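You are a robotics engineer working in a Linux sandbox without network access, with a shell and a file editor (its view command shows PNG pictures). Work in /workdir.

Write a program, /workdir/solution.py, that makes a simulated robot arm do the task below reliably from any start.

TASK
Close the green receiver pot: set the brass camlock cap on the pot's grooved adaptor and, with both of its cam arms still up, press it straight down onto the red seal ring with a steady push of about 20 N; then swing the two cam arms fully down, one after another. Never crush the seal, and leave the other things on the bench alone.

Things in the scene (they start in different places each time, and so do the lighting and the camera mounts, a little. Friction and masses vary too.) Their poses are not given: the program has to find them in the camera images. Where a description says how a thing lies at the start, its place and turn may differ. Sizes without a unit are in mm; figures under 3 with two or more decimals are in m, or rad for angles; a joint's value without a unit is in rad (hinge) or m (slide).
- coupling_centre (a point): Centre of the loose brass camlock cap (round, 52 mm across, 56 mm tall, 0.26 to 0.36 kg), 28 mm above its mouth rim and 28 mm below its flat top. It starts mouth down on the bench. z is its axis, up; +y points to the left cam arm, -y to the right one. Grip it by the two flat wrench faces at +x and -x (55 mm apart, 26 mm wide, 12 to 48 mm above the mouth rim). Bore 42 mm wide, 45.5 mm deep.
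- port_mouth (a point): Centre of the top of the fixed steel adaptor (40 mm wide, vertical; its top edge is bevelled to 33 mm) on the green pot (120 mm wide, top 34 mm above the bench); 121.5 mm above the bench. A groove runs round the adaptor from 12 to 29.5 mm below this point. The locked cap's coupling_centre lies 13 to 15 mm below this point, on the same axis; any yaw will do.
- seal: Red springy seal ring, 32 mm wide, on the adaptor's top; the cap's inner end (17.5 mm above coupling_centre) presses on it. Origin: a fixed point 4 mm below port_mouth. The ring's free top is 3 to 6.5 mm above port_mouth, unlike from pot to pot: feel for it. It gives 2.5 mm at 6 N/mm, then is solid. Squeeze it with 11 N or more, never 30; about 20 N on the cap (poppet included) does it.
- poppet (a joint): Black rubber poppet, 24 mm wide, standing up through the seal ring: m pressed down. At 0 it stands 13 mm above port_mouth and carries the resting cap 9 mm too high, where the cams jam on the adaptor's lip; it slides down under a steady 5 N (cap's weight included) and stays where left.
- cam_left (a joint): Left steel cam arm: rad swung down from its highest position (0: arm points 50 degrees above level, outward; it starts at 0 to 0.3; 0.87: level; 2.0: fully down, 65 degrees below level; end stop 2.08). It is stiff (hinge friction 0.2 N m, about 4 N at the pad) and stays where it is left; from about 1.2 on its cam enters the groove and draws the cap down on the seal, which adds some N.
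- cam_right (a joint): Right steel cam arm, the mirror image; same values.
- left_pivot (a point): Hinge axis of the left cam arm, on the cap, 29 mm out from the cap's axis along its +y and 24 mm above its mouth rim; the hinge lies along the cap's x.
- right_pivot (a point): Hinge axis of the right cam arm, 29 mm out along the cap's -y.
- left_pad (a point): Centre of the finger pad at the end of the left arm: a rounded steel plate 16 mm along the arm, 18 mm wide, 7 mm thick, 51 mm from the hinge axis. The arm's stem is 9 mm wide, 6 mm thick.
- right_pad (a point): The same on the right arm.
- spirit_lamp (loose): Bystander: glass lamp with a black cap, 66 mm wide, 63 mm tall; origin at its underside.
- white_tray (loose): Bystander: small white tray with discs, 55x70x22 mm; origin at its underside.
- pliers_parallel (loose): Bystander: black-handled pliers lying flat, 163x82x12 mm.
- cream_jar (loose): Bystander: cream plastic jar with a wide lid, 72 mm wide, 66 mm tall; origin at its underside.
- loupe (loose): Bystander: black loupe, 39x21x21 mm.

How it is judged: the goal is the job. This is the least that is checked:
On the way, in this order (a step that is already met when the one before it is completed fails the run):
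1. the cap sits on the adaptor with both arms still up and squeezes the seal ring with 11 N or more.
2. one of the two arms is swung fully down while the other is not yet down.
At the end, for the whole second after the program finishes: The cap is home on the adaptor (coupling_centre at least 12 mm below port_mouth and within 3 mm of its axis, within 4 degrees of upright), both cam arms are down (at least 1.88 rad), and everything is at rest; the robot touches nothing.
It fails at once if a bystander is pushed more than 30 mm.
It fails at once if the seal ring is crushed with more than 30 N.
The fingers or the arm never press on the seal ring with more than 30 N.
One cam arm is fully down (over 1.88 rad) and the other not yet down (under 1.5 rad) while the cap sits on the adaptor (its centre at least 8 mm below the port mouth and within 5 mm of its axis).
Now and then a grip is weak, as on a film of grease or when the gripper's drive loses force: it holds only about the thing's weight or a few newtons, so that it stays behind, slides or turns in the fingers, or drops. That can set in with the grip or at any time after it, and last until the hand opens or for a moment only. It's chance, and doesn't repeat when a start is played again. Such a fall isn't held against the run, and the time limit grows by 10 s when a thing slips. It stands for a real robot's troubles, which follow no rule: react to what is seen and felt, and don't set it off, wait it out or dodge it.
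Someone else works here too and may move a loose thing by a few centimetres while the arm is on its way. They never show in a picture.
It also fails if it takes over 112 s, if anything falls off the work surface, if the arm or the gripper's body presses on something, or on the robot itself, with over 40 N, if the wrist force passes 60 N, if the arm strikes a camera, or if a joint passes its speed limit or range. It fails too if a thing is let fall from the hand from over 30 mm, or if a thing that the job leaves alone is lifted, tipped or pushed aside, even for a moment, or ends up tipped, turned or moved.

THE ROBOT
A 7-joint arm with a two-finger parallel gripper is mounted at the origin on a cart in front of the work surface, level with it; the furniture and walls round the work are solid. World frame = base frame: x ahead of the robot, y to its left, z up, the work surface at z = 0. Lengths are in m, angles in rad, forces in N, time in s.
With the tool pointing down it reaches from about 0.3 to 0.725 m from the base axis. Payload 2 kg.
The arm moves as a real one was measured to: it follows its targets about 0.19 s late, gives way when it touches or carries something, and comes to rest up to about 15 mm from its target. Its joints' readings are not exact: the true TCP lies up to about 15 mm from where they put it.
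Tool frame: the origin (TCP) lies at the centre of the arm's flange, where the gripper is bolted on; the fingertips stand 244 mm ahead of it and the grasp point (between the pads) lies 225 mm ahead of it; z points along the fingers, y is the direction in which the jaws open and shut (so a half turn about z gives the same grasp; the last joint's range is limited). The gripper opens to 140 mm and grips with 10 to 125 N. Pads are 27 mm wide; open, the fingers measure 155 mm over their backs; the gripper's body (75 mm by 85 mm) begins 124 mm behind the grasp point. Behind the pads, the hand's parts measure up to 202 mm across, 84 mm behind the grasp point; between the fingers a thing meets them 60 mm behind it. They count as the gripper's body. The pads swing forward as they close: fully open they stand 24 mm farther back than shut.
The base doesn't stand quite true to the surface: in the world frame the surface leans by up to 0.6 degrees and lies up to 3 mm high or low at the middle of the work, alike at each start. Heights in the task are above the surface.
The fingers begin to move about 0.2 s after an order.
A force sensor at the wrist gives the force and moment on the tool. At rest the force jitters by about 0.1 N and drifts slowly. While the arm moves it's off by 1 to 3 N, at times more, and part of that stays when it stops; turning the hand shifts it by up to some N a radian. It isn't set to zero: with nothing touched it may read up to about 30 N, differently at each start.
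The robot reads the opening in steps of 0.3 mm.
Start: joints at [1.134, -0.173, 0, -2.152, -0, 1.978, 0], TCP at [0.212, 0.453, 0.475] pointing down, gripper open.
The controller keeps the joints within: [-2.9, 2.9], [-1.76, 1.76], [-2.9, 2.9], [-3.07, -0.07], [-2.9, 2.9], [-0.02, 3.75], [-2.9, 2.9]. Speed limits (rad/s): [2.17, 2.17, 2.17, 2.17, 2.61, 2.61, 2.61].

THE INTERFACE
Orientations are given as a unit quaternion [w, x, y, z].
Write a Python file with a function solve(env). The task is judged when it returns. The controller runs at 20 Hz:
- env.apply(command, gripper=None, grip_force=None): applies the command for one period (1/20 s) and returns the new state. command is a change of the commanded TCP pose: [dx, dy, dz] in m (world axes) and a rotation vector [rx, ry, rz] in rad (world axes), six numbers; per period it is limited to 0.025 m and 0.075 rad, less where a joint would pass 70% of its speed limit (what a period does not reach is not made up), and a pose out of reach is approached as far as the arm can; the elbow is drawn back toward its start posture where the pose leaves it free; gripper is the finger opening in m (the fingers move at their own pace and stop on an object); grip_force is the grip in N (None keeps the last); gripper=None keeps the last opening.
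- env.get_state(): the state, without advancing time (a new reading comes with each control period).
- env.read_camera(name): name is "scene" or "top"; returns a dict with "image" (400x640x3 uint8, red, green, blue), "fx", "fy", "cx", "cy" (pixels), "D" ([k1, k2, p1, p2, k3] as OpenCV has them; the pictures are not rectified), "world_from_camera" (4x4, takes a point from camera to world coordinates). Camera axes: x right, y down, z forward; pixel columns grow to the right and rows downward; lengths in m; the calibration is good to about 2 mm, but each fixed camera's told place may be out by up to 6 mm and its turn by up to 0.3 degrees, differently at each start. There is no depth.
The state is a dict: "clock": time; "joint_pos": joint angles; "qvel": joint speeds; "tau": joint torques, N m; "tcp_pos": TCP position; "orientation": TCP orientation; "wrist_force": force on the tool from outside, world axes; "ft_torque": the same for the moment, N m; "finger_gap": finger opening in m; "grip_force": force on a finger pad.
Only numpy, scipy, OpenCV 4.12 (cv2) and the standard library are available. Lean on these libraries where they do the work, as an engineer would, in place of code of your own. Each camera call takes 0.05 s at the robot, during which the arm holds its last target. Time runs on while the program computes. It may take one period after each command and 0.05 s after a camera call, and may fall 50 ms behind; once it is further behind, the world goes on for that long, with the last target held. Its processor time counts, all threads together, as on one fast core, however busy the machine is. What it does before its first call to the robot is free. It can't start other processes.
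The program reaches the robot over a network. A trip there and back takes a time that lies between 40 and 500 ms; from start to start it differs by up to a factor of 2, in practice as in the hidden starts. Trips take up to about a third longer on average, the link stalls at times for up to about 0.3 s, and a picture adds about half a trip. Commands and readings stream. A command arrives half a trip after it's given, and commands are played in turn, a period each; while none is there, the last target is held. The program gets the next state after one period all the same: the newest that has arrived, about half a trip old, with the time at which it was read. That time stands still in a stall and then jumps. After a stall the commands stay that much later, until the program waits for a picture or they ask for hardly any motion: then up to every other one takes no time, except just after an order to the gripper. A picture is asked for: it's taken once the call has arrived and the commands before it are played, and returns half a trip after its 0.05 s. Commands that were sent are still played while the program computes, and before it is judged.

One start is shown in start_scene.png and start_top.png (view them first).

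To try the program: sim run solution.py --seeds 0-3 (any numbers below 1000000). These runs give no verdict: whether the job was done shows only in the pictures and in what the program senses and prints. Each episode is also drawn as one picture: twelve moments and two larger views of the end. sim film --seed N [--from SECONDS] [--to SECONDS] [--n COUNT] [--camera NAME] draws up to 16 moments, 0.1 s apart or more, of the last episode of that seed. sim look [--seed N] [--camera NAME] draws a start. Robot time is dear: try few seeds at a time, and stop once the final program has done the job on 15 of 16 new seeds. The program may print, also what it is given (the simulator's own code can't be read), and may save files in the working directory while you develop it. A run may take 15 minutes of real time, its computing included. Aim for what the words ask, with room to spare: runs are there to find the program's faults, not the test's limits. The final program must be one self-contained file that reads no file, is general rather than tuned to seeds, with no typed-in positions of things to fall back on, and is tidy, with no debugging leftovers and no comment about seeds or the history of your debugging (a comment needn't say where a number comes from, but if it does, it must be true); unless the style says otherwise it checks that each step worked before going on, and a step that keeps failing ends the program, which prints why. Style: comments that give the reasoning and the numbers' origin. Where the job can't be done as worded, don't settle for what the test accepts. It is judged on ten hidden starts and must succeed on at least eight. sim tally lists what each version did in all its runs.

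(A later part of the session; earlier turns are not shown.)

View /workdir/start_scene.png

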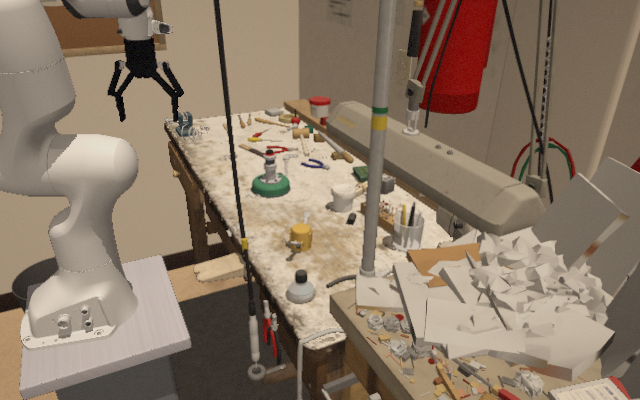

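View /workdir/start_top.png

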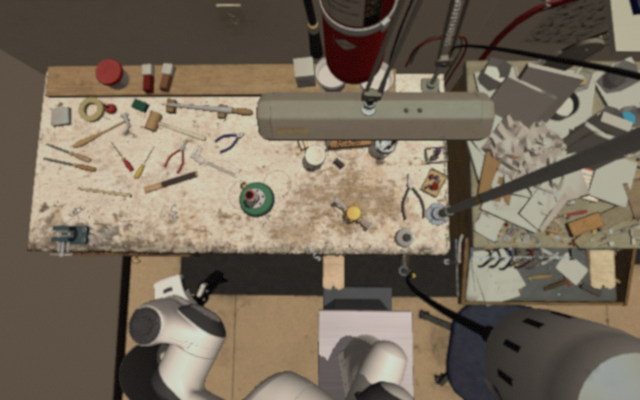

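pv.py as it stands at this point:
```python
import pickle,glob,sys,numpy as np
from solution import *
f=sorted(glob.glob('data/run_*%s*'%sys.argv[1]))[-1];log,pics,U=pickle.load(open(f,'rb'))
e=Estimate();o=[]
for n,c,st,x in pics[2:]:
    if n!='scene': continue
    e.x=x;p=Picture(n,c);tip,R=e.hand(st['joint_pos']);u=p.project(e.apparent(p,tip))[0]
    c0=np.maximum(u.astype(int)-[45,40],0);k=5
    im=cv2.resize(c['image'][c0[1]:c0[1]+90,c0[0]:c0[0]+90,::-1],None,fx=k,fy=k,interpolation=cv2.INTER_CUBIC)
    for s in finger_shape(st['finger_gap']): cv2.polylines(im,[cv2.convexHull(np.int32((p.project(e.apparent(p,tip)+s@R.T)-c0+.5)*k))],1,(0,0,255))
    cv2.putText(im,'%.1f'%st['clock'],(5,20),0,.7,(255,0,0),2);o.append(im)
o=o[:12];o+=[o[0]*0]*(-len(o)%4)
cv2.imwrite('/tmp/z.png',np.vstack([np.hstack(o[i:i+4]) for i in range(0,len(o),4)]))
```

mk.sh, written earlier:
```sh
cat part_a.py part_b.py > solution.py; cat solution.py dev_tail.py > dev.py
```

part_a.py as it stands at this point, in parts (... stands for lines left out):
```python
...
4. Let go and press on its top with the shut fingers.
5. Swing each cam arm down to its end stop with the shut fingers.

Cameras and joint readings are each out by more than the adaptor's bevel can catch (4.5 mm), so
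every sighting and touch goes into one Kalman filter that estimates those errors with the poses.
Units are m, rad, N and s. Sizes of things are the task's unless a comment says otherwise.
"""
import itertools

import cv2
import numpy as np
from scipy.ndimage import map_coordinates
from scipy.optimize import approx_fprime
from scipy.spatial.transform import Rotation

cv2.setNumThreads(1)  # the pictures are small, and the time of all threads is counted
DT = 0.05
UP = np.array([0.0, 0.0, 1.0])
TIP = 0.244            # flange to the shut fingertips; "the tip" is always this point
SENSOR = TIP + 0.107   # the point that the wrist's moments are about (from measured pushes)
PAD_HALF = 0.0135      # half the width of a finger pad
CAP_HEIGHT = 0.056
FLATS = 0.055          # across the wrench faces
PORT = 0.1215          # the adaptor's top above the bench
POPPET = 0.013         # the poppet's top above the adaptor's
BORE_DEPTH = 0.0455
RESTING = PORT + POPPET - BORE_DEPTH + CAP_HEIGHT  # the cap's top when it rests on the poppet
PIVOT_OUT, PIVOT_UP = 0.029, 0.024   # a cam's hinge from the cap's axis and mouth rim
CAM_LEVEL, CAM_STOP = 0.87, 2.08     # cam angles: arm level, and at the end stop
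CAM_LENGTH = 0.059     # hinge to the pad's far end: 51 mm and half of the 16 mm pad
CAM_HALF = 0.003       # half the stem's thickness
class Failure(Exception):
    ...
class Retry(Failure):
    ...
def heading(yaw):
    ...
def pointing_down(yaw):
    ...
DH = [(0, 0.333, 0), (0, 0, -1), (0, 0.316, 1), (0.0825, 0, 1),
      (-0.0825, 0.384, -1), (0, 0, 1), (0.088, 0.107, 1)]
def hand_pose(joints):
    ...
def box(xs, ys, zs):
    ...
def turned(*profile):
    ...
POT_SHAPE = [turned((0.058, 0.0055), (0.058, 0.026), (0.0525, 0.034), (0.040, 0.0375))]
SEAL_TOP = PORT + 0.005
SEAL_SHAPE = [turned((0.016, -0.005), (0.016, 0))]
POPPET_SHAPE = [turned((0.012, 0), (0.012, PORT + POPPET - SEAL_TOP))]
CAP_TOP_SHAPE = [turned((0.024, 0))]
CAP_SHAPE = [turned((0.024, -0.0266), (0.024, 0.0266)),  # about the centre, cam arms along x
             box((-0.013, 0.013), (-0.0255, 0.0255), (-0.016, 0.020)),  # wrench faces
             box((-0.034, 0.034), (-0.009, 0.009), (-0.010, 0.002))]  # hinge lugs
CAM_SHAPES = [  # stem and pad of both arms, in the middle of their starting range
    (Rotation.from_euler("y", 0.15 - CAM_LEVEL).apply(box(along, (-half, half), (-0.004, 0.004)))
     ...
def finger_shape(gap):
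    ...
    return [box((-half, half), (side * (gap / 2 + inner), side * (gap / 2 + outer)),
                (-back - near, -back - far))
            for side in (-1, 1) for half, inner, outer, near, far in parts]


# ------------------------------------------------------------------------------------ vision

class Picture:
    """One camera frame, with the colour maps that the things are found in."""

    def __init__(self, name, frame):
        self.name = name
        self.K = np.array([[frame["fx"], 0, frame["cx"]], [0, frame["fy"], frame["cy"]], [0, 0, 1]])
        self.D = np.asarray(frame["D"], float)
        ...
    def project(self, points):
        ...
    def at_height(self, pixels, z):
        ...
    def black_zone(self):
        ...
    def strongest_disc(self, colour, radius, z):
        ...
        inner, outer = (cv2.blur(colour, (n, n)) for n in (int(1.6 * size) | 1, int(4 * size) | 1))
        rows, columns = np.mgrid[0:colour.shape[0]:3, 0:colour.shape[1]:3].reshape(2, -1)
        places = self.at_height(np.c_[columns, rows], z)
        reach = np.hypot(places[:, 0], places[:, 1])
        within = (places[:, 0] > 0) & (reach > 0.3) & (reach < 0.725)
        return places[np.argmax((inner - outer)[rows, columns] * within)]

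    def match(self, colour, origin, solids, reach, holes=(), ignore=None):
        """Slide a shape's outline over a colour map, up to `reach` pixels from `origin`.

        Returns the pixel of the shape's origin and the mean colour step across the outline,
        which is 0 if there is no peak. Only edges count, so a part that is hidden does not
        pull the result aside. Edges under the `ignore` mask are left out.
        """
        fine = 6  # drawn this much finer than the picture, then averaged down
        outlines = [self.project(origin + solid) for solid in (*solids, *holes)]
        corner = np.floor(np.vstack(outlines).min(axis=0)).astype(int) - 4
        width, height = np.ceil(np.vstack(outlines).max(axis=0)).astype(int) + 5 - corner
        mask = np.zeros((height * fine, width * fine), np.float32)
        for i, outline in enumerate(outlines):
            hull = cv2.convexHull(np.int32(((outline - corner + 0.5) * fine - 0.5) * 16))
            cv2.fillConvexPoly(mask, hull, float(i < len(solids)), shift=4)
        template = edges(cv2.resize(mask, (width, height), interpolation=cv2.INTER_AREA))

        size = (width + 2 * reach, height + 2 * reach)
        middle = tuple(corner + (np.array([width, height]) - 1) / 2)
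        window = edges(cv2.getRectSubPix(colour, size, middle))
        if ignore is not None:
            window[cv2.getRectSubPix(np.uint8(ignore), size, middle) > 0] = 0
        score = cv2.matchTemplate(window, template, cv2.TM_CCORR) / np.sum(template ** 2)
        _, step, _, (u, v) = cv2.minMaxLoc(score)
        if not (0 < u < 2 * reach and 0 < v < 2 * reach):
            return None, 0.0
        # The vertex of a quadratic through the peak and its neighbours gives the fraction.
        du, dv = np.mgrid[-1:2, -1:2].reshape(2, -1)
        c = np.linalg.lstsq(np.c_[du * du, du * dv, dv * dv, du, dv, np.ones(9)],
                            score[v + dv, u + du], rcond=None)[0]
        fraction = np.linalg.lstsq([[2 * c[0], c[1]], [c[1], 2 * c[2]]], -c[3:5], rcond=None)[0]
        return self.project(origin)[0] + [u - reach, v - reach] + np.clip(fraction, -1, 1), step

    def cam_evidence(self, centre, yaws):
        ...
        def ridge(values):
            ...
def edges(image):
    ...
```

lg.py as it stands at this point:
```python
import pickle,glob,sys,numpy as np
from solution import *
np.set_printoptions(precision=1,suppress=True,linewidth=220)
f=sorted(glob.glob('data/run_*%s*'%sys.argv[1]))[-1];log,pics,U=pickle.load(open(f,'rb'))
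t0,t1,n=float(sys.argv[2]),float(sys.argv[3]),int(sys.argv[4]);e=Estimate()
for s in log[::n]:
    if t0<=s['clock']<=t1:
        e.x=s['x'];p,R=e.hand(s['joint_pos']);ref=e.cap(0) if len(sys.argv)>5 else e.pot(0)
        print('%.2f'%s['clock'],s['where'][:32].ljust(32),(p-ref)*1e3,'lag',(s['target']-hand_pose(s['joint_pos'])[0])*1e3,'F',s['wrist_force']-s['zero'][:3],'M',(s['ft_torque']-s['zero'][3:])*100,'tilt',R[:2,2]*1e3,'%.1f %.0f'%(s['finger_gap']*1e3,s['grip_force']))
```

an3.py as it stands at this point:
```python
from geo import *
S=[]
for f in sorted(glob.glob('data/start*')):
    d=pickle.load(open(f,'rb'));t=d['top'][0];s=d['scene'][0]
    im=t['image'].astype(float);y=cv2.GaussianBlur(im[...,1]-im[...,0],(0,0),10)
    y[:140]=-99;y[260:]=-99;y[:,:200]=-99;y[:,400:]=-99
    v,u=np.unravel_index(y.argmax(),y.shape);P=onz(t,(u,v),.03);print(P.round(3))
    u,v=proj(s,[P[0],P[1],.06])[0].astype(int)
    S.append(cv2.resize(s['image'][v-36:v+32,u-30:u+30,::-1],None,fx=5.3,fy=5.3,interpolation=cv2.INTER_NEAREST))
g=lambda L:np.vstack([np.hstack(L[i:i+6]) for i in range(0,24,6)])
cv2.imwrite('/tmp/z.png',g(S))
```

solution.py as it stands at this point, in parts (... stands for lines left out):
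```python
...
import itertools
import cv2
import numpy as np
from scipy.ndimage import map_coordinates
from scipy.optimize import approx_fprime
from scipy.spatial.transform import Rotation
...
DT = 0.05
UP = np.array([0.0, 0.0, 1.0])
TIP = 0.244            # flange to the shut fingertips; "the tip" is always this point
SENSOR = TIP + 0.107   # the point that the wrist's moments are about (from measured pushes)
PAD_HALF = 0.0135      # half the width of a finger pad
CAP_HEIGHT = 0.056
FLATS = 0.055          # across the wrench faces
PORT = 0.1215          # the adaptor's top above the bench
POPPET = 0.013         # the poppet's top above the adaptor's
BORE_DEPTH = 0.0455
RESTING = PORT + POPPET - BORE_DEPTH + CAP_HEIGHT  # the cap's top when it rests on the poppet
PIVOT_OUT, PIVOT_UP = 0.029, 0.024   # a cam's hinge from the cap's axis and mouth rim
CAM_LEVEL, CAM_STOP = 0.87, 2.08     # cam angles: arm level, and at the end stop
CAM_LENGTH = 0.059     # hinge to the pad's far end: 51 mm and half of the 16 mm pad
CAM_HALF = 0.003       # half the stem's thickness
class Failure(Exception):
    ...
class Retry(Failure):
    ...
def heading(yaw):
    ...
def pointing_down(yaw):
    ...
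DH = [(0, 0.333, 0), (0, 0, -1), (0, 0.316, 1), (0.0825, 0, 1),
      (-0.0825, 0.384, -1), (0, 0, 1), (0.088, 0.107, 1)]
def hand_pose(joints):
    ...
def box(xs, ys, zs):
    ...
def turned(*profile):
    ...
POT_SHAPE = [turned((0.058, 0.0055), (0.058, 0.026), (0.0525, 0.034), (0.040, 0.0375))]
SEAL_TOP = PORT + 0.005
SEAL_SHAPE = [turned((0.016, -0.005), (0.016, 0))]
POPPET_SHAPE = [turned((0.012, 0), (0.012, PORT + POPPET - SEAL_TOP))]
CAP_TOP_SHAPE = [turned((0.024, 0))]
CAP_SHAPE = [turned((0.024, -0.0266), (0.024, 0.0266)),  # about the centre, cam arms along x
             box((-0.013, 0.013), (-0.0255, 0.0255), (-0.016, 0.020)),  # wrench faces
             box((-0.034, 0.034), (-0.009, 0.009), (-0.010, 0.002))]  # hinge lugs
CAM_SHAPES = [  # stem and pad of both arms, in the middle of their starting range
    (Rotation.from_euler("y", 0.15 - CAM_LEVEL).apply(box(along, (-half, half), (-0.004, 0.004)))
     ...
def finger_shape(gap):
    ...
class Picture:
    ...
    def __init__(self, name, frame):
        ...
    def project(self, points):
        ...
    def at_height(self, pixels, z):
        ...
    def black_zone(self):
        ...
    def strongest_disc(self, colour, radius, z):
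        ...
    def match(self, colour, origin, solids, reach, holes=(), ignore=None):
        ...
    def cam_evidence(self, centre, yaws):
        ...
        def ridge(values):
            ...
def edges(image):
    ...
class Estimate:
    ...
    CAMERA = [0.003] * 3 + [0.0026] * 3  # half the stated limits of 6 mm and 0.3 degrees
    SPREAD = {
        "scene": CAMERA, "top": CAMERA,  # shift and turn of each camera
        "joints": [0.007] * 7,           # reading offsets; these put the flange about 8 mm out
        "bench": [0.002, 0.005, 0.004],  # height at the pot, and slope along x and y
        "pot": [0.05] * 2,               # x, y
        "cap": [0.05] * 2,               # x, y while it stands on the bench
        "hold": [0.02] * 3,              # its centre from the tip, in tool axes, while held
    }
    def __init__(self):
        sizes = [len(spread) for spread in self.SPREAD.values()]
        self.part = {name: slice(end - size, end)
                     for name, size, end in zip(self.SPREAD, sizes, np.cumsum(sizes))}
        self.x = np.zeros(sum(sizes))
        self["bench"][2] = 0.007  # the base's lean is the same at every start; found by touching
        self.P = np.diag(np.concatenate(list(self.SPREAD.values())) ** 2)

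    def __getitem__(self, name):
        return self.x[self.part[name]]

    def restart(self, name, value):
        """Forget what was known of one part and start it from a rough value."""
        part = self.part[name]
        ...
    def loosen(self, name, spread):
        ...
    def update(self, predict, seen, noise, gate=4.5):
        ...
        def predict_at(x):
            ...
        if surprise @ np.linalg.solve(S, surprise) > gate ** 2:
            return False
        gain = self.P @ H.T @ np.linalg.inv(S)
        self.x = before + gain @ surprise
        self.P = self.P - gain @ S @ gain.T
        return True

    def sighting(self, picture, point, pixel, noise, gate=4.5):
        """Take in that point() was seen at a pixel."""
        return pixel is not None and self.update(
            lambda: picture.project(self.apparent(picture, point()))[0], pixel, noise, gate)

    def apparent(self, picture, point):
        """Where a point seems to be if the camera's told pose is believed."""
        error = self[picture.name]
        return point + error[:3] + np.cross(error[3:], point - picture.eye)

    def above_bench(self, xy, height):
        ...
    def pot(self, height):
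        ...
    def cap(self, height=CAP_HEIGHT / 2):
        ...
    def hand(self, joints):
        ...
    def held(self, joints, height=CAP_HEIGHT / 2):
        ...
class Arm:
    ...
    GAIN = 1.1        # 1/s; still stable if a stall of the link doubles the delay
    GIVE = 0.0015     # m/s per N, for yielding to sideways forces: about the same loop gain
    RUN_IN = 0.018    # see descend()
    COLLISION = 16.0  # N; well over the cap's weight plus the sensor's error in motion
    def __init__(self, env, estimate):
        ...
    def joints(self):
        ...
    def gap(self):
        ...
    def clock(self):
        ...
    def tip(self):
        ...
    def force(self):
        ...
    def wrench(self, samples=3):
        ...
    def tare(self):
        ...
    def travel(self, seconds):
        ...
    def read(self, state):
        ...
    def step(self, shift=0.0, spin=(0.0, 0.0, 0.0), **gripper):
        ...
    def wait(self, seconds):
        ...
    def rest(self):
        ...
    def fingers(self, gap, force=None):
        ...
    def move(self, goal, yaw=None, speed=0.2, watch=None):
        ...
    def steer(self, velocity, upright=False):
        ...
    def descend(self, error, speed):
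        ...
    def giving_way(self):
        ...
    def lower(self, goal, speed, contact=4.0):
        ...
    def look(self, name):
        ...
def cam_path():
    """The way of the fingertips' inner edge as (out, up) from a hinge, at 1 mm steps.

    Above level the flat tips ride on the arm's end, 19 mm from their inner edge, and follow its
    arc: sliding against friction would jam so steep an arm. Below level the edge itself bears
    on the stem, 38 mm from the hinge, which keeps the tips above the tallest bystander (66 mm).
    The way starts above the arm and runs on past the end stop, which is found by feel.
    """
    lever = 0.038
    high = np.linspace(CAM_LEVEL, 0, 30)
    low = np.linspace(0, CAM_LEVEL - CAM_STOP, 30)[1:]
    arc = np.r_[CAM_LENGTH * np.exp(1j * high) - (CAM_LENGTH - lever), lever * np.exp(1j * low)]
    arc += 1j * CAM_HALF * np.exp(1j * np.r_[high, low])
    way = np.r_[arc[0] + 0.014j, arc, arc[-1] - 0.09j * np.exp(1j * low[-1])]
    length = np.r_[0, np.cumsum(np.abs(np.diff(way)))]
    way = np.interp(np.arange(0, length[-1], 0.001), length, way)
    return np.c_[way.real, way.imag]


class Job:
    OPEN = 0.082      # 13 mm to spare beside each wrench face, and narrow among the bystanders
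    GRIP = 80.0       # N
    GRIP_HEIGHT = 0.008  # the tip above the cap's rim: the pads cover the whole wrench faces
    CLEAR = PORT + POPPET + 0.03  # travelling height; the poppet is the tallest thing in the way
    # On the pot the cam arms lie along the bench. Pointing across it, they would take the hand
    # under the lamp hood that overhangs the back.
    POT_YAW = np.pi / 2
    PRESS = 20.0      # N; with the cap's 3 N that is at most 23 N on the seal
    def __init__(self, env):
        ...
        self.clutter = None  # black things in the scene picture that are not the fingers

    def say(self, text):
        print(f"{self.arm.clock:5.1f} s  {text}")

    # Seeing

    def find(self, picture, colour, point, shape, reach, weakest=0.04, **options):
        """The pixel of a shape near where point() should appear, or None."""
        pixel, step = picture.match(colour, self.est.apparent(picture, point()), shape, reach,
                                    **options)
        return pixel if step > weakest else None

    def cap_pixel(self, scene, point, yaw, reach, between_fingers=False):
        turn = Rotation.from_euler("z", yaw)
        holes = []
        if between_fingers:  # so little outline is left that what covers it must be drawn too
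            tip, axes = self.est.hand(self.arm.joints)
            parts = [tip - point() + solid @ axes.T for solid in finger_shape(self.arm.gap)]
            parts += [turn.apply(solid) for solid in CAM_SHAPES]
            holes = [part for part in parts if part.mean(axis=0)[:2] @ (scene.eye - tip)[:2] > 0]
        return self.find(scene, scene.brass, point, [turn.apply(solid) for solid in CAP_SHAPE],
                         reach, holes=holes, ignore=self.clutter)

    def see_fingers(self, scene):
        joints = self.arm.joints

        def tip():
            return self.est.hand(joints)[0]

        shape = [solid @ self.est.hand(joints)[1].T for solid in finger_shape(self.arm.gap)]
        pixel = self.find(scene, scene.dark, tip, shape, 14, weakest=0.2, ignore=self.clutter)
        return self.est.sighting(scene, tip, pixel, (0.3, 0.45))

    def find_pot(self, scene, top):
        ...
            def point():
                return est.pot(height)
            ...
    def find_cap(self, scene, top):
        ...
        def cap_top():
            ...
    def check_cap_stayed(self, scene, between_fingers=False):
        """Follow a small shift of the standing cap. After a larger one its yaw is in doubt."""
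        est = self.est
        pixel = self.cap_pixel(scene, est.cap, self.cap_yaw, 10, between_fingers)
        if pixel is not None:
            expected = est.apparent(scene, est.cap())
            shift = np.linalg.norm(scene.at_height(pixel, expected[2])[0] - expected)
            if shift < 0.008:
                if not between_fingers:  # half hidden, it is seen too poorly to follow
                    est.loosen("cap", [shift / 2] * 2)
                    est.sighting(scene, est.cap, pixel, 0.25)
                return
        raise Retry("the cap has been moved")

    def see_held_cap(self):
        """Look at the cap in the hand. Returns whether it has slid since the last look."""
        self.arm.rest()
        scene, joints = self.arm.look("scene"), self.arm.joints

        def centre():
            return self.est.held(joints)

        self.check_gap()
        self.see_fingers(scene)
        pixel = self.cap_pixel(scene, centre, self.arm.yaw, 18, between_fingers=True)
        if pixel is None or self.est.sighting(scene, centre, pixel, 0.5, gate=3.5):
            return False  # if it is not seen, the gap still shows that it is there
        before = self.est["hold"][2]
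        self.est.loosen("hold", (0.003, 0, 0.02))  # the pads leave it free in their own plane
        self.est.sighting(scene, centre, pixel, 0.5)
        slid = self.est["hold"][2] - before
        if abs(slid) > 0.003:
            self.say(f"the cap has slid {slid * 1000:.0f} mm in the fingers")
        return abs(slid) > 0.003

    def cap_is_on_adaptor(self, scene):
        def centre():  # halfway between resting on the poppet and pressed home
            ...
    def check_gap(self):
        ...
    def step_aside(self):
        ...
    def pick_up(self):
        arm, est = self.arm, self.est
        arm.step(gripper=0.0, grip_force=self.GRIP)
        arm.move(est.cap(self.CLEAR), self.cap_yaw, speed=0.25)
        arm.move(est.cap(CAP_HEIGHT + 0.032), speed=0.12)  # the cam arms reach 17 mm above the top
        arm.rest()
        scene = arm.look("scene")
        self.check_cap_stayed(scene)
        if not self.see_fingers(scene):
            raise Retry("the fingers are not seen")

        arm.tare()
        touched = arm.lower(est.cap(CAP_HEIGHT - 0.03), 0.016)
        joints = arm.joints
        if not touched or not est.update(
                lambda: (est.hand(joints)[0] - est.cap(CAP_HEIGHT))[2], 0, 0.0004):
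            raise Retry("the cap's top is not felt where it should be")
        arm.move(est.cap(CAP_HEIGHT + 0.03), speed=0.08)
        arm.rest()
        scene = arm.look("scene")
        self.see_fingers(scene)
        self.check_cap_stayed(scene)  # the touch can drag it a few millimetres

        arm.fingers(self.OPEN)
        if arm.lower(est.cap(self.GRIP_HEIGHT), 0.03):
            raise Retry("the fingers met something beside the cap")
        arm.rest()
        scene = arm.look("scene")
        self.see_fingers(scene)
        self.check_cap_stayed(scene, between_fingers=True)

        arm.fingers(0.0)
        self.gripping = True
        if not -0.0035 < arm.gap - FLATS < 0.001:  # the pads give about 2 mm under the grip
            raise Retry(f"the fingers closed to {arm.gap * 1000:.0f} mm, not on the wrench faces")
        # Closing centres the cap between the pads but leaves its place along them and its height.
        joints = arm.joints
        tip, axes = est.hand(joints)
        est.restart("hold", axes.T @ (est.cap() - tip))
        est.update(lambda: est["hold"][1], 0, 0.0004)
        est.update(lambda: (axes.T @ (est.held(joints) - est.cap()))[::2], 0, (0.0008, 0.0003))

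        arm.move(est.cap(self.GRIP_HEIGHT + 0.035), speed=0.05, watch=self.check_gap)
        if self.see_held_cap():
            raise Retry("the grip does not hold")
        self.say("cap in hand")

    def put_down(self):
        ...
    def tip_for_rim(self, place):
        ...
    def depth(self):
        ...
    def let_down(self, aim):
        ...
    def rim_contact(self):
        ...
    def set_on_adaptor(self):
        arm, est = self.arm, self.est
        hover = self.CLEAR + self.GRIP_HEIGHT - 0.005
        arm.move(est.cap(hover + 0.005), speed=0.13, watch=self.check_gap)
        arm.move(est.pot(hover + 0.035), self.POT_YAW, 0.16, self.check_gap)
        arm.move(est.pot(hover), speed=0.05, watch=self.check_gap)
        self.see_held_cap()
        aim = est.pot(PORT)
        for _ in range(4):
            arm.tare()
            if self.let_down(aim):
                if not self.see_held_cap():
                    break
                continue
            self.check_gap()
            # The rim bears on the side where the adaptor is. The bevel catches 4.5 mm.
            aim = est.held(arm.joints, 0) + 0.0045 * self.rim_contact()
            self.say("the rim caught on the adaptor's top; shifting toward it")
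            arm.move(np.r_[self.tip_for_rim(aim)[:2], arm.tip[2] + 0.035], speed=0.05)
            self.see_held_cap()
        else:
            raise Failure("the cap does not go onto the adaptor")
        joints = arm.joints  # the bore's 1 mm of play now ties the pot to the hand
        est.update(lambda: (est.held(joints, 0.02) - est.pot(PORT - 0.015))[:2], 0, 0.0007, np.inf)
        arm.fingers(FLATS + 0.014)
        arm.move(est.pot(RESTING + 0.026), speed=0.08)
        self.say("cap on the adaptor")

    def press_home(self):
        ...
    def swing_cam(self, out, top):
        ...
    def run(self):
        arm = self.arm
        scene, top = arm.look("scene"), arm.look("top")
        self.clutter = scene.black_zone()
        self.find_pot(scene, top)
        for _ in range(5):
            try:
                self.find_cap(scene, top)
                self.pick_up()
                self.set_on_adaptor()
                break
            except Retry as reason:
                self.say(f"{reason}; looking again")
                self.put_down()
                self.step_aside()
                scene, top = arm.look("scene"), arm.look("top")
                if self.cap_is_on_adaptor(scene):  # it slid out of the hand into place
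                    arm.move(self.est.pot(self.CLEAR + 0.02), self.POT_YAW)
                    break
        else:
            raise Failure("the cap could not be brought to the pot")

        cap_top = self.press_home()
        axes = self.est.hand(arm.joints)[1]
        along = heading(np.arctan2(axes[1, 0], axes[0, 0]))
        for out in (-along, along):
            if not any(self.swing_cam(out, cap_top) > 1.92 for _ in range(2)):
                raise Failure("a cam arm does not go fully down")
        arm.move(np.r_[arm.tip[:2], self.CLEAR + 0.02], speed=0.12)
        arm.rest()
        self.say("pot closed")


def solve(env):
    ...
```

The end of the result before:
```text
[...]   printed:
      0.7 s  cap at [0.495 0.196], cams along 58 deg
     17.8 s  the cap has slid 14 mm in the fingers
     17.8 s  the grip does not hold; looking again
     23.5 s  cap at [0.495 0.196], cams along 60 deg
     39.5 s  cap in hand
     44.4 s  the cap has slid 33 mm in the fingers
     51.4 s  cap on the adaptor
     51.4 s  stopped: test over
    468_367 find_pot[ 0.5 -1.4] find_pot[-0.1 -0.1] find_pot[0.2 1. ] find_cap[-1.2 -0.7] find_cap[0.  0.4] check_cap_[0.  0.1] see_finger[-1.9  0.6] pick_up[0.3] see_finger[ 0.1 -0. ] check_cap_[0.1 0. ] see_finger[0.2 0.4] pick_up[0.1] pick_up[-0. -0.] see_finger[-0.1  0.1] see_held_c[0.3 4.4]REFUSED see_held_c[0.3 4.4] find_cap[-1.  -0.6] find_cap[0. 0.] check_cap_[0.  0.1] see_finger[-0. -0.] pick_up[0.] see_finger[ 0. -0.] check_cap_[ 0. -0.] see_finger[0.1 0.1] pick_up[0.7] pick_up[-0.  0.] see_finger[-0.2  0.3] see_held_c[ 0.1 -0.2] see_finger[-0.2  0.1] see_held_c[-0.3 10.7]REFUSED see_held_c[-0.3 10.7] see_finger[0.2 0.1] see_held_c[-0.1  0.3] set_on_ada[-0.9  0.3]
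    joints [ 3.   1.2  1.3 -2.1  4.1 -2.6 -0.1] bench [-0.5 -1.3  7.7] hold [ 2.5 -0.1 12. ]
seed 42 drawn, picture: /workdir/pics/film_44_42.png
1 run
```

```bash
cd /workdir; python3 pv.py 515_367; python3 lg.py 553_356 24 38 6 | cut -c1-175
```

View /tmp/z.png

```text
24.17 steer<descend<let_down           [  7.3   1.2 138.9] lag [10.6  3.  -0.6] F [ 0.2 -0.1  0. ] M [4.3 4.4 1.5] tilt [-5.6  7. ] 53.1 81
24.45 steer<descend<let_down           [  8.2   1.5 136.1] lag [ 9.6  2.5 -1. ] F [-0.2 -0.4 -0. ] M [4.5 4.8 0.6] tilt [-4.5  5.8] 53.1 81
24.77 steer<descend<let_down           [  8.8   1.7 133.7] lag [ 8.6  1.9 -2. ] F [-0.4 -0.4  2.2] M [-3.8 19.3  1.9] tilt [-3.6  4.7] 53.1 81
25.06 steer<descend<let_down           [  9.4   1.8 133.6] lag [ 7.5  1.3 -4.1] F [-0.2 -0.4  2.2] M [-4.9 25.   0.3] tilt [-1.6  4.4] 53.1 81
25.37 steer<let_down<_bad              [ 10.    2.  133.3] lag [ 6.5  0.9 -6. ] F [-0.8 -0.7  3.2] M [-10.2  32.2  -0.3] tilt [0. 4.] 53.1 81
25.67 steer<let_down<_bad              [ 10.    2.  133.3] lag [ 6.3  0.8 -9.7] F [-0.9 -0.9  4. ] M [-14.5  39.8   0.2] tilt [0.5 3.5] 53.1 81
25.96 steer<let_down<_bad              [ 10.2   2.1 132.9] lag [  5.9   0.5 -12.7] F [-1.  -1.4  6. ] M [-22.   57.2   0.4] tilt [1.1 3.3] 53.1 82
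26.27 steer<let_down<_bad              [ 10.2   2.1 132.4] lag [  5.6   0.1 -14.4] F [-1.6 -1.2  7.9] M [-30.7  77.9   1.7] tilt [1.6 3.1] 53.1 82
26.56 steer<let_down<_bad              [ 10.2   2.1 132.1] lag [  5.2  -0.3 -15.1] F [-1.6 -1.4  9.3] M [-36.8  93.6   2.1] tilt [2.  3.1] 53.1 82
26.87 steer<let_down<_bad              [ 10.2   2.1 131.9] lag [  4.7  -0.7 -15.1] F [-2.  -1.2 10.5] M [-38.3 104.6   2.1] tilt [2.3 2.9] 53.1 82
27.17 steer<let_down<_bad              [ 10.2   2.1 131.8] lag [  4.   -1.2 -14.6] F [-2.1 -1.3 10.9] M [-38.5 108.5   1.2] tilt [2.5 2.8] 53.1 82
27.46 steer<let_down<_bad              [ 10.2   2.1 131.8] lag [  3.3  -1.6 -14. ] F [-2.1 -1.5 11. ] M [-38.6 110.1   1.7] tilt [2.6 2.6] 53.1 82
27.76 wait<rest<rim_contact            [ 10.2   2.1 131.7] lag [  2.9  -1.9 -13.7] F [-2.2 -1.4 11. ] M [-37.8 111.5   0.2] tilt [2.7 2.4] 53.1 82
28.05 wait<rest<rim_contact            [ 10.2   2.1 131.7] lag [  2.9  -1.9 -13.7] F [-2.2 -1.2 11.3] M [-37.5 110.9   1.3] tilt [2.8 2.3] 53.1 82
28.37 move<set_on_adaptor<run          [ 10.2   2.1 131.7] lag [ 2.9 -1.  -3.7] F [-2.3 -1.3 11.1] M [-36.5 111.2   0.8] tilt [2.9 2.2] 53.1 82
28.67 move<set_on_adaptor<run          [ 10.3   2.1 132.2] lag [ 2.6  0.9 17.7] F [-2.1 -1.6  8.8] M [-45.3 101.9   2.2] tilt [3.6 2.4] 53.1 82
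28.96 move<set_on_adaptor<run          [ 10.6   2.5 133.9] lag [ 2.2  1.9 31.7] F [-2.5 -1.8  0.1] M [-66.1  90.5   4.3] tilt [5.7 3.2] 53.1 81
29.27 wait<rest<see_held_cap           [ 12.4   5.7 143.9] lag [ 0.4 -1.2 22.8] F [ 0.3 -1.1  1.2] M [5.3 6.9 0.6] tilt [14.7  8.8] 53.1 81
29.57 rest<see_held_cap<set_on_adaptor [ 15.6   8.8 157.9] lag [-2.8 -4.2  8.8] F [-0.2 -0.4  0.7] M [ 2.  13.3  0.8] tilt [25.5 15.5] 53.1 81
30.31 steer<descend<let_down           [ 15.4   8.2 157.7] lag [-2.5 -4.   6.7] F [ 0.3 -0.1 -0.2] M [-0.2 -0.7  0.6] tilt [24.6 14.4] 53.1 81
30.61 steer<descend<let_down           [ 15.4   8.2 157.7] lag [-2.5 -3.9  3.4] F [ 0.2 -0.  -0.4] M [-0.4  0.9  0.1] tilt [24.6 14.4] 53.1 81
30.92 steer<descend<let_down           [ 15.4   8.1 157.7] lag [-2.6 -3.9  0.1] F [ 0.1  0.1 -0.4] M [-0.8  0.1  0.3] tilt [24.6 14.4] 53.1 81
31.22 steer<descend<let_down           [ 14.8   7.6 156.2] lag [-2.  -3.4 -1.7] F [-0.  -0.1 -0.7] M [-0.  -0.3  1.1] tilt [22.5 12.9] 53.1 81
31.52 steer<descend<let_down           [ 13.4   6.7 152.8] lag [-0.6 -2.5 -1.6] F [ 0.3  0.4 -0.3] M [-1.3 -1.7  1.2] tilt [17.6  9.8] 53.1 81
31.82 steer<descend<let_down           [ 12.1   5.8 149.8] lag [ 0.8 -1.6 -1.9] F [-0.1  0.5 -0.5] M [ 1.1 -3.   1.5] tilt [13.3  6.9] 53.1 81
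32.12 steer<descend<let_down           [ 10.7   4.9 146.8] lag [ 2.1 -0.7 -2.2] F [ 0.8  0.5 -0.5] M [ 1.4 -4.8  0.3] tilt [8.9 4. ] 53.1 81
32.40 steer<descend<let_down           [  9.5   4.  144. ] lag [ 3.4  0.2 -2.6] F [-0.1  0.4 -0. ] M [ 0.6 -6.   0.5] tilt [4.8 1.3] 53.1 81
32.72 steer<descend<let_down           [  8.3   3.2 140.8] lag [ 4.5  1.  -2.7] F [ 0.   0.1 -0.1] M [ 2.6 -6.6  0.8] tilt [ 0.9 -1.2] 53.1 81
33.02 steer<descend<let_down           [  8.3   3.2 137.5] lag [ 4.  1. -1.] F [ 0.2 -0.  -0.5] M [ 2.4 -7.2  0.1] tilt [ 0.7 -1.3] 53.1 81
33.32 steer<descend<let_down           [  8.2   3.2 134.7] lag [3.3 1.1 0.6] F [ 0.3  0.4 -0.4] M [ 3.4 -8.   1. ] tilt [ 0.4 -1.5] 53.1 81
33.61 steer<descend<let_down           [  8.    3.3 134. ] lag [2.8 0.9 0.1] F [-0.1  0.   0.2] M [-2.4 -5.4  0.5] tilt [ 0.7 -1.4] 53.1 81
33.92 steer<descend<let_down           [  8.    3.4 133.8] lag [ 2.   0.8 -0.9] F [-0.2  0.3  1.6] M [-12.5   0.5   1.2] tilt [ 1.1 -1.2] 53.1 81
34.22 steer<descend<let_down           [  8.    3.4 133.5] lag [ 1.3  0.7 -1.8] F [-0.5 -0.2  2.7] M [-21.5   6.5   1.6] tilt [ 1.4 -1.2] 53.1 81
34.52 steer<let_down<_bad              [  8.    3.4 133.3] lag [ 0.9  0.7 -3.7] F [-0.3 -0.2  3.5] M [-28.5  11.5   1.5] tilt [ 1.6 -1.1] 53.1 81
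34.81 steer<let_down<_bad              [  8.    3.5 133.1] lag [ 0.9  0.6 -7.1] F [-0.7 -0.9  4.4] M [-36.2  18.6   1.4] tilt [ 1.8 -1.1] 53.1 81
35.11 steer<let_down<_bad              [  8.    3.5 132.6] lag [ 0.8  0.5 -9.5] F [-1.  -0.7  6.7] M [-48.7  39.2   1.4] tilt [ 2.2 -0.9] 53.1 82
35.42 steer<let_down<_bad              [  8.    3.5 132.2] lag [  0.6   0.3 -10.8] F [-1.2 -0.9  8.4] M [-58.7  55.2   2.1] tilt [ 2.5 -0.7] 53.1 82
35.72 steer<let_down<_bad              [  7.9   3.5 132. ] lag [  0.3   0.1 -11.4] F [-1.2 -0.8  9.3] M [-62.5  62.3   1. ] tilt [ 3.1 -0.3] 53.1 82
36.02 steer<let_down<_bad              [  7.9   3.5 132. ] lag [ -0.   -0.1 -11.6] F [-1.3 -1.   9.8] M [-60.6  61.5   1.2] tilt [4.1 0.4] 53.1 82
36.32 steer<let_down<_bad              [  7.9   3.5 132. ] lag [ -0.3  -0.3 -11.7] F [-1.4 -0.7  9.8] M [-58.7  58.4   1.1] tilt [5.  0.9] 53.1 82
36.61 wait<rest<rim_contact            [  7.9   3.5 132. ] lag [ -0.4  -0.4 -11.7] F [-1.2 -0.8 10.1] M [-57.9  55.9   2.5] tilt [5.8 1.4] 53.1 82
36.92 move<set_on_adaptor<run          [  7.9   3.5 132. ] lag [ -0.4  -0.4 -11.4] F [-1.1 -0.8  9.7] M [-54.6  52.5   2.8] tilt [6.4 1.8] 53.1 82
37.21 move<set_on_adaptor<run          [  7.9   3.5 132. ] lag [-0.6 -1.3  2.2] F [-1.3 -0.9  9.7] M [-55.7  52.3   2.2] tilt [6.5 1.8] 53.1 82
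37.52 move<set_on_adaptor<run          [  8.2   3.6 133.1] lag [-1.1 -2.8 23.3] F [-0.5 -0.2  5.3] M [-31.9  26.2   1.6] tilt [7.9 2.6] 53.1 82
37.81 move<set_on_adaptor<run          [  9.    4.  136.3] lag [-2.1 -3.8 30.6] F [-0.6  0.7 -1.3] M [-8.   5.1  0.1] tilt [12.   5.2] 53.1 81
```

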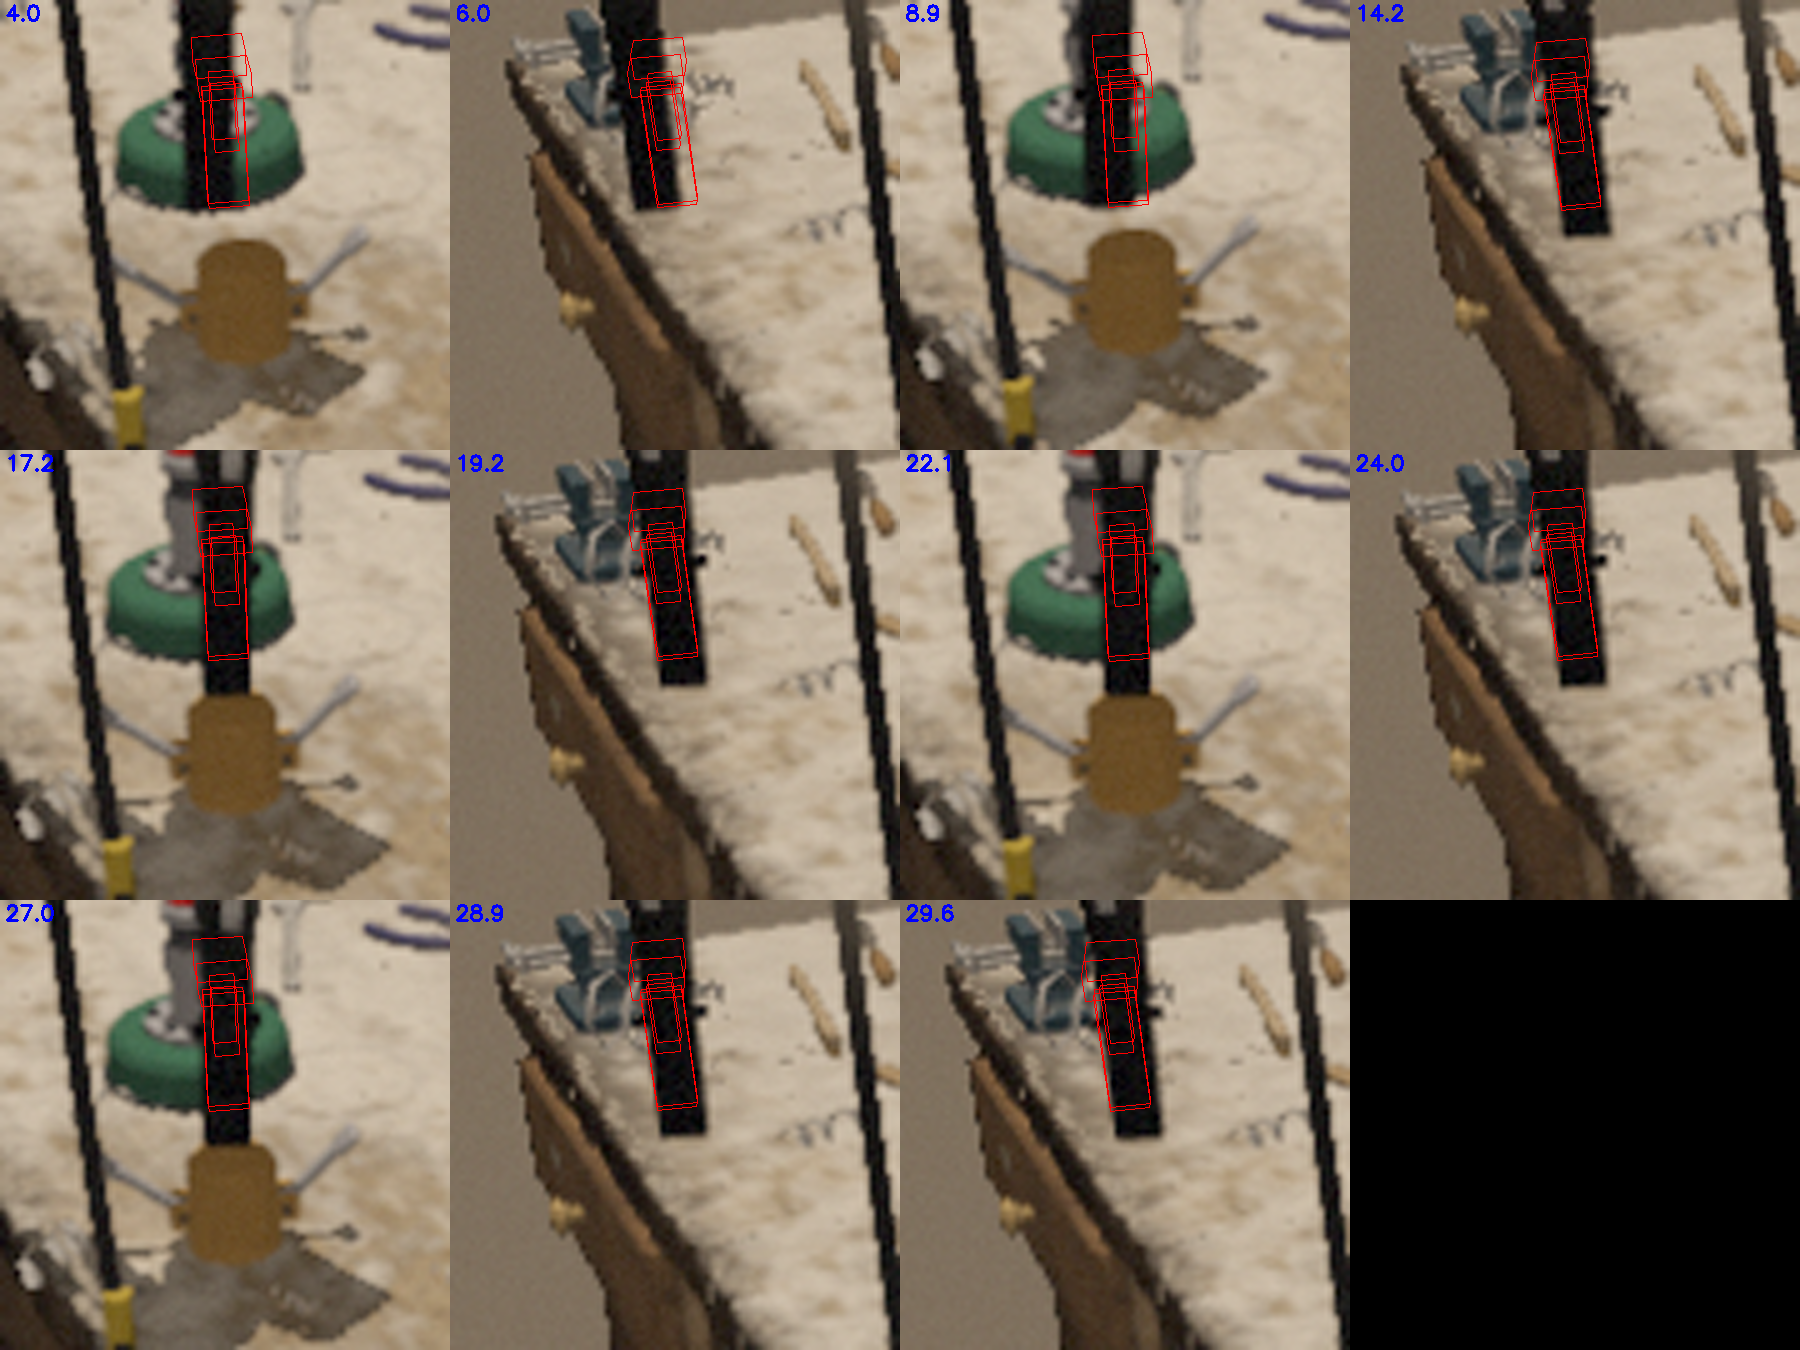

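```bash
cd /workdir; python3 - <<'E'
s=open('part_a.py').read()
def rep(a,b):
    global s
    assert a in s,a
    s=s.replace(a,b)
rep("import itertools\n","import itertools\nfrom collections import namedtuple\n")
rep("class Picture:",'''Match = namedtuple("Match", "pixel doubt")  # doubt: pixels along u and v


class Picture:''')
rep("def match(self, colour, origin, solids, reach, holes=(), ignore=None):","def match(self, colour, origin, solids, reach, holes=(), ignore=None, weakest=0.04):")
rep('''        Returns the pixel of the shape's origin and the mean colour step across the outline,
        which is 0 if there is no peak. Only edges count, so a part that is hidden does not
        pull the result aside. Edges under the `ignore` mask are left out.
''','''        Returns a Match for the shape's origin, or None if the mean colour step across the
        outline stays under `weakest` (true matches gave 0.1 or more). Only edges count, so a
        hidden part does not pull the result aside. `holes` are solids in front of the shape,
        and edges under the `ignore` mask are left out.
''')
rep('''        if not (0 < u < 2 * reach and 0 < v < 2 * reach):
            return None, 0.0
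''','''        if step < weakest or not (0 < u < 2 * reach and 0 < v < 2 * reach):
            return None
        # Places elsewhere that score within a few percent make the match doubtful in their
        # direction, as when the fingers are seen edge-on and their end is hidden.
        away = np.indices(score.shape)[::-1] - np.reshape([u, v], (2, 1, 1))
        weight = np.exp((score / step - 1) / 0.015)
        rivals = np.where(np.abs(away) > 1, away ** 2, 0)
        doubt = np.sqrt((rivals * weight).sum(axis=(1, 2)) / weight.sum())
''')
rep("        return self.project(origin)[0] + [u - reach, v - reach] + np.clip(fraction, -1, 1), step","        shift = np.array([u, v]) - reach + np.clip(fraction, -1, 1)\n        return Match(self.project(origin)[0] + shift, doubt)")
open('part_a.py','w').write(s)
s=open('part_b.py').read()
a=s.index("        self.x = np.zeros(sum(sizes))");b=s.index("    def __getitem__")
s=s[:a]+'''        self.reset()

    def reset(self):
        spread = np.concatenate(list(self.SPREAD.values()))
        self.x, self.P = np.zeros(spread.size), np.diag(spread ** 2)
        self["bench"][2] = 0.007  # the base's lean is the same at every start; found by touching

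'''+s[b:]
a=s.index("    def sighting");b=s.index("    def apparent")
s=s[:a]+'''    def sighting(self, picture, point, match, noise, gate=4.5):
        """Take in that point() was matched in a picture, with this noise in pixels."""
        return match is not None and self.update(
            lambda: picture.project(self.apparent(picture, point()))[0],
            match.pixel, np.hypot(noise, match.doubt), gate)

'''+s[b:]
a=s.index("    def find(self");b=s.index("    def cap_pixel")
s=s[:a]+'''    def find(self, picture, colour, point, shape, reach, **options):
        """Match a shape near where point() should appear."""
        return picture.match(colour, self.est.apparent(picture, point()), shape, reach, **options)

'''+s[b:]
s=s.replace("cap_pixel","match_cap").replace("pixel = self.","match = self.").replace(", pixel, ",", match, ").replace("if pixel is","if match is").replace("at_height(pixel,","at_height(match.pixel,")
rep("def see_fingers(self, scene):","def see_fingers(self, scene, noise=(0.3, 0.45)):")
rep("tip, match, (0.3, 0.45))","tip, match, noise)")
rep('''        if not self.see_fingers(scene):
            raise Retry("the fingers are not seen")

        arm.tare()''','''        # Against the cluttered bench only the fingers' long sides are trusted. That is enough
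        # to land on the top, where their end shows against plain brass.
        if not self.see_fingers(scene, noise=(0.3, 2.5)):
            raise Retry("the fingers are not seen")

        arm.tare()''')
rep('''            raise Retry("the cap's top is not felt where it should be")
''','''            raise Retry("the cap's top is not felt where it should be")
        if not self.see_fingers(arm.look("scene")):
            raise Retry("the fingers are not seen on the cap")
''')
rep("        if self.see_held_cap():\n            raise Retry","        if self.see_held_cap() or arm.grip_force < self.GRIP / 2:\n            raise Retry")
rep('''    @property
    def clock''','''    @property
    def grip_force(self):
        return self.states[-1]["grip_force"]

    @property
    def clock''')
rep("OPEN = 0.082      # 13 mm","OPEN = 0.077      # 11 mm")
rep("0.0045 * self.rim_contact()","0.0055 * self.rim_contact()")
rep("The bevel catches 4.5 mm.","The bevel catches 4.5 mm, so the\n            # cap is off by more than that.")
rep("arm.tip[2] + 0.035], speed=0.05)","arm.tip[2] + 0.045], speed=0.06)")
rep('''        scene, top = arm.look("scene"), arm.look("top")
        self.clutter = scene.black_zone()
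        self.find_pot(scene, top)
        for _ in range(5):
            try:
''','''        scene, top = first = arm.look("scene"), arm.look("top")
        self.clutter = scene.black_zone()
        for _ in range(5):
            self.est.reset()  # a wrong match must not outlive the attempt that it spoiled
            self.find_pot(*first)  # the pot is fixed, and the arm may hide it later
            try:
''')
open('part_b.py','w').write(s)
E
sh mk.sh; cat > t_doubt.py <<'E'
import pickle,glob,numpy as np
from solution import *
np.set_printoptions(precision=1,suppress=True,linewidth=220)
e=Estimate()
for f in sorted(glob.glob('data/run_*'))[1:]:
    log,pics,U=pickle.load(open(f,'rb'));clut=Picture('scene',pics[0][1]).black_zone();row=[]
    for n,c,st,x in pics[2:11]:
        if n!='scene': continue
        e.x=x;tip,R=e.hand(st['joint_pos']);p=Picture(n,c);o=e.apparent(p,tip)
        m=p.match(p.dark,o,[b@R.T for b in finger_shape(st['finger_gap'])],14,ignore=clut,weakest=.2)
        row.append('None' if m is None else '%.1f/%.1f'%((m.pixel-p.project(o)[0])[1],m.doubt[1])+('!' if m.doubt[0]>.2 else ''))
    print(f[-11:-4],'  '.join(row))
class Fake:
    def get_state(s): return log[0]
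for f in sorted(glob.glob('data/start*')):
    d=pickle.load(open(f,'rb'));j=Job(Fake());s,t=Picture('scene',d['scene'][0]),Picture('top',d['top'][0]);j.clutter=s.black_zone();j.find_pot(s,t);j.find_cap(s,t);assert not j.cap_is_on_adaptor(s)
E
python3 t_doubt.py
```

```text
448_349 -0.6/0.0  0.1/0.0  0.0/0.0  0.1/0.1  -0.4/0.2  -0.1/0.1  0.1/0.0
460_316 -1.1/0.0  -0.4/0.0  -0.9/0.0  -0.1/0.0  -0.1/0.2  0.0/0.0  0.3/0.2  0.1/0.1
597_259 1.1/0.0  0.9/0.0  1.0/0.0  0.6/0.0  0.1/0.1  0.0/0.1  -0.5/0.1  -0.4/0.1
478_329 0.3/0.0  0.3/0.0  0.6/0.2  0.4/0.1  -0.1/0.0  0.1/0.0  -0.3/0.0
533_313 -0.6/0.0  0.1/0.0  0.5/0.1  0.1/0.1  -0.5/0.1  -0.2/0.2  -0.8/0.0
566_299 0.2/0.0  0.1/0.0  0.4/0.1  0.2/0.0  -0.1/0.0  -0.4/0.1  1.0/0.8
476_313 0.1/0.0  0.8/0.0  -0.1/0.0  0.2/0.0  0.2/0.1  -0.1/0.2  0.3/0.1
450_314 -0.7/0.0  0.1/0.0  0.2/0.2  0.1/0.1  0.1/0.0  -0.1/0.0  0.1/0.0  0.1/0.2
452_388 0.2/0.0  0.1/0.0  -0.3/0.3  0.3/0.1  -0.4/0.1  -0.1/0.0  0.2/0.0  -0.4/0.3
507_379 -1.0/0.0  -0.9/0.0  -1.0/0.0  -0.1/0.0  -0.0/0.3  -1.1/0.2  0.0/0.0
573_261 -1.2/0.0  -0.0/0.0  0.4/0.2  0.1/0.0  -0.4/0.1  -0.1/0.0  -0.1/0.0  0.3/0.2
449_318 -0.8/0.0  0.1/0.0  0.2/0.1  0.3/0.1  0.7/0.2  0.2/0.1  0.1/0.0
567_300 0.4/0.0  0.2/0.0  0.4/0.1  0.1/0.0  -0.3/0.0  -0.1/0.0  0.1/0.0
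453_388 0.3/0.0  -0.1/0.0  -0.2/0.2  0.2/0.2  0.2/0.0  -0.2/0.1  0.1/0.0
475_316 0.2/0.0  0.8/0.0  -0.0/0.0  0.0/0.0  0.1/0.1  0.0/0.2  0.8/0.1  0.5/0.1
553_356 0.9/0.1  0.1/0.0  -0.1/0.2  -0.4/0.3  0.6/0.1  0.1/0.1  0.2/0.0  -0.0/0.1  1.9/0.0
515_367 0.3/0.9  0.3/0.1  -7.0/3.2  5.1/0.2  6.9/0.2  5.1/0.3
468_367 0.7/0.0  -0.0/0.0  0.4/0.2  0.1/0.1  -0.2/0.1  -0.0/0.0  -0.0/0.0  0.1/0.1
  0.8 s  cap at [0.6 0.1], cams along 126 deg
  0.8 s  cap at [0.5 0.1], cams along 112 deg
  0.8 s  cap at [0.5 0.1], cams along 62 deg
  0.8 s  cap at [0.5 0.1], cams along 72 deg
  0.8 s  cap at [0.6 0.2], cams along -16 deg
  0.8 s  cap at [0.5 0.1], cams along 142 deg
  0.8 s  cap at [0.6 0.1], cams along 62 deg
  0.8 s  cap at [0.5 0.2], cams along 82 deg
  0.8 s  cap at [0.5 0.2], cams along -16 deg
  0.8 s  cap at [0.5 0.1], cams along 68 deg
  0.8 s  cap at [0.5 0.2], cams along 62 deg
  0.8 s  cap at [0.6 0.1], cams along 74 deg
  0.8 s  cap at [0.5 0.1], cams along 42 deg
  0.8 s  cap at [0.5 0.2], cams along 130 deg
  0.8 s  cap at [0.6 0.2], cams along 72 deg
  0.8 s  cap at [0.5 0.1], cams along 70 deg
  0.8 s  cap at [0.6 0.2], cams along 110 deg
  0.8 s  cap at [ 0.6 -0. ], cams along 92 deg
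  0.8 s  cap at [0.4 0.2], cams along 116 deg
  0.8 s  cap at [0.5 0.1], cams along 8 deg
  0.8 s  cap at [0.5 0.1], cams along 56 deg
  0.8 s  cap at [0.6 0.2], cams along -10 deg
  0.8 s  cap at [0.5 0. ], cams along 24 deg
  0.8 s  cap at [0.5 0.2], cams along 10 deg
```

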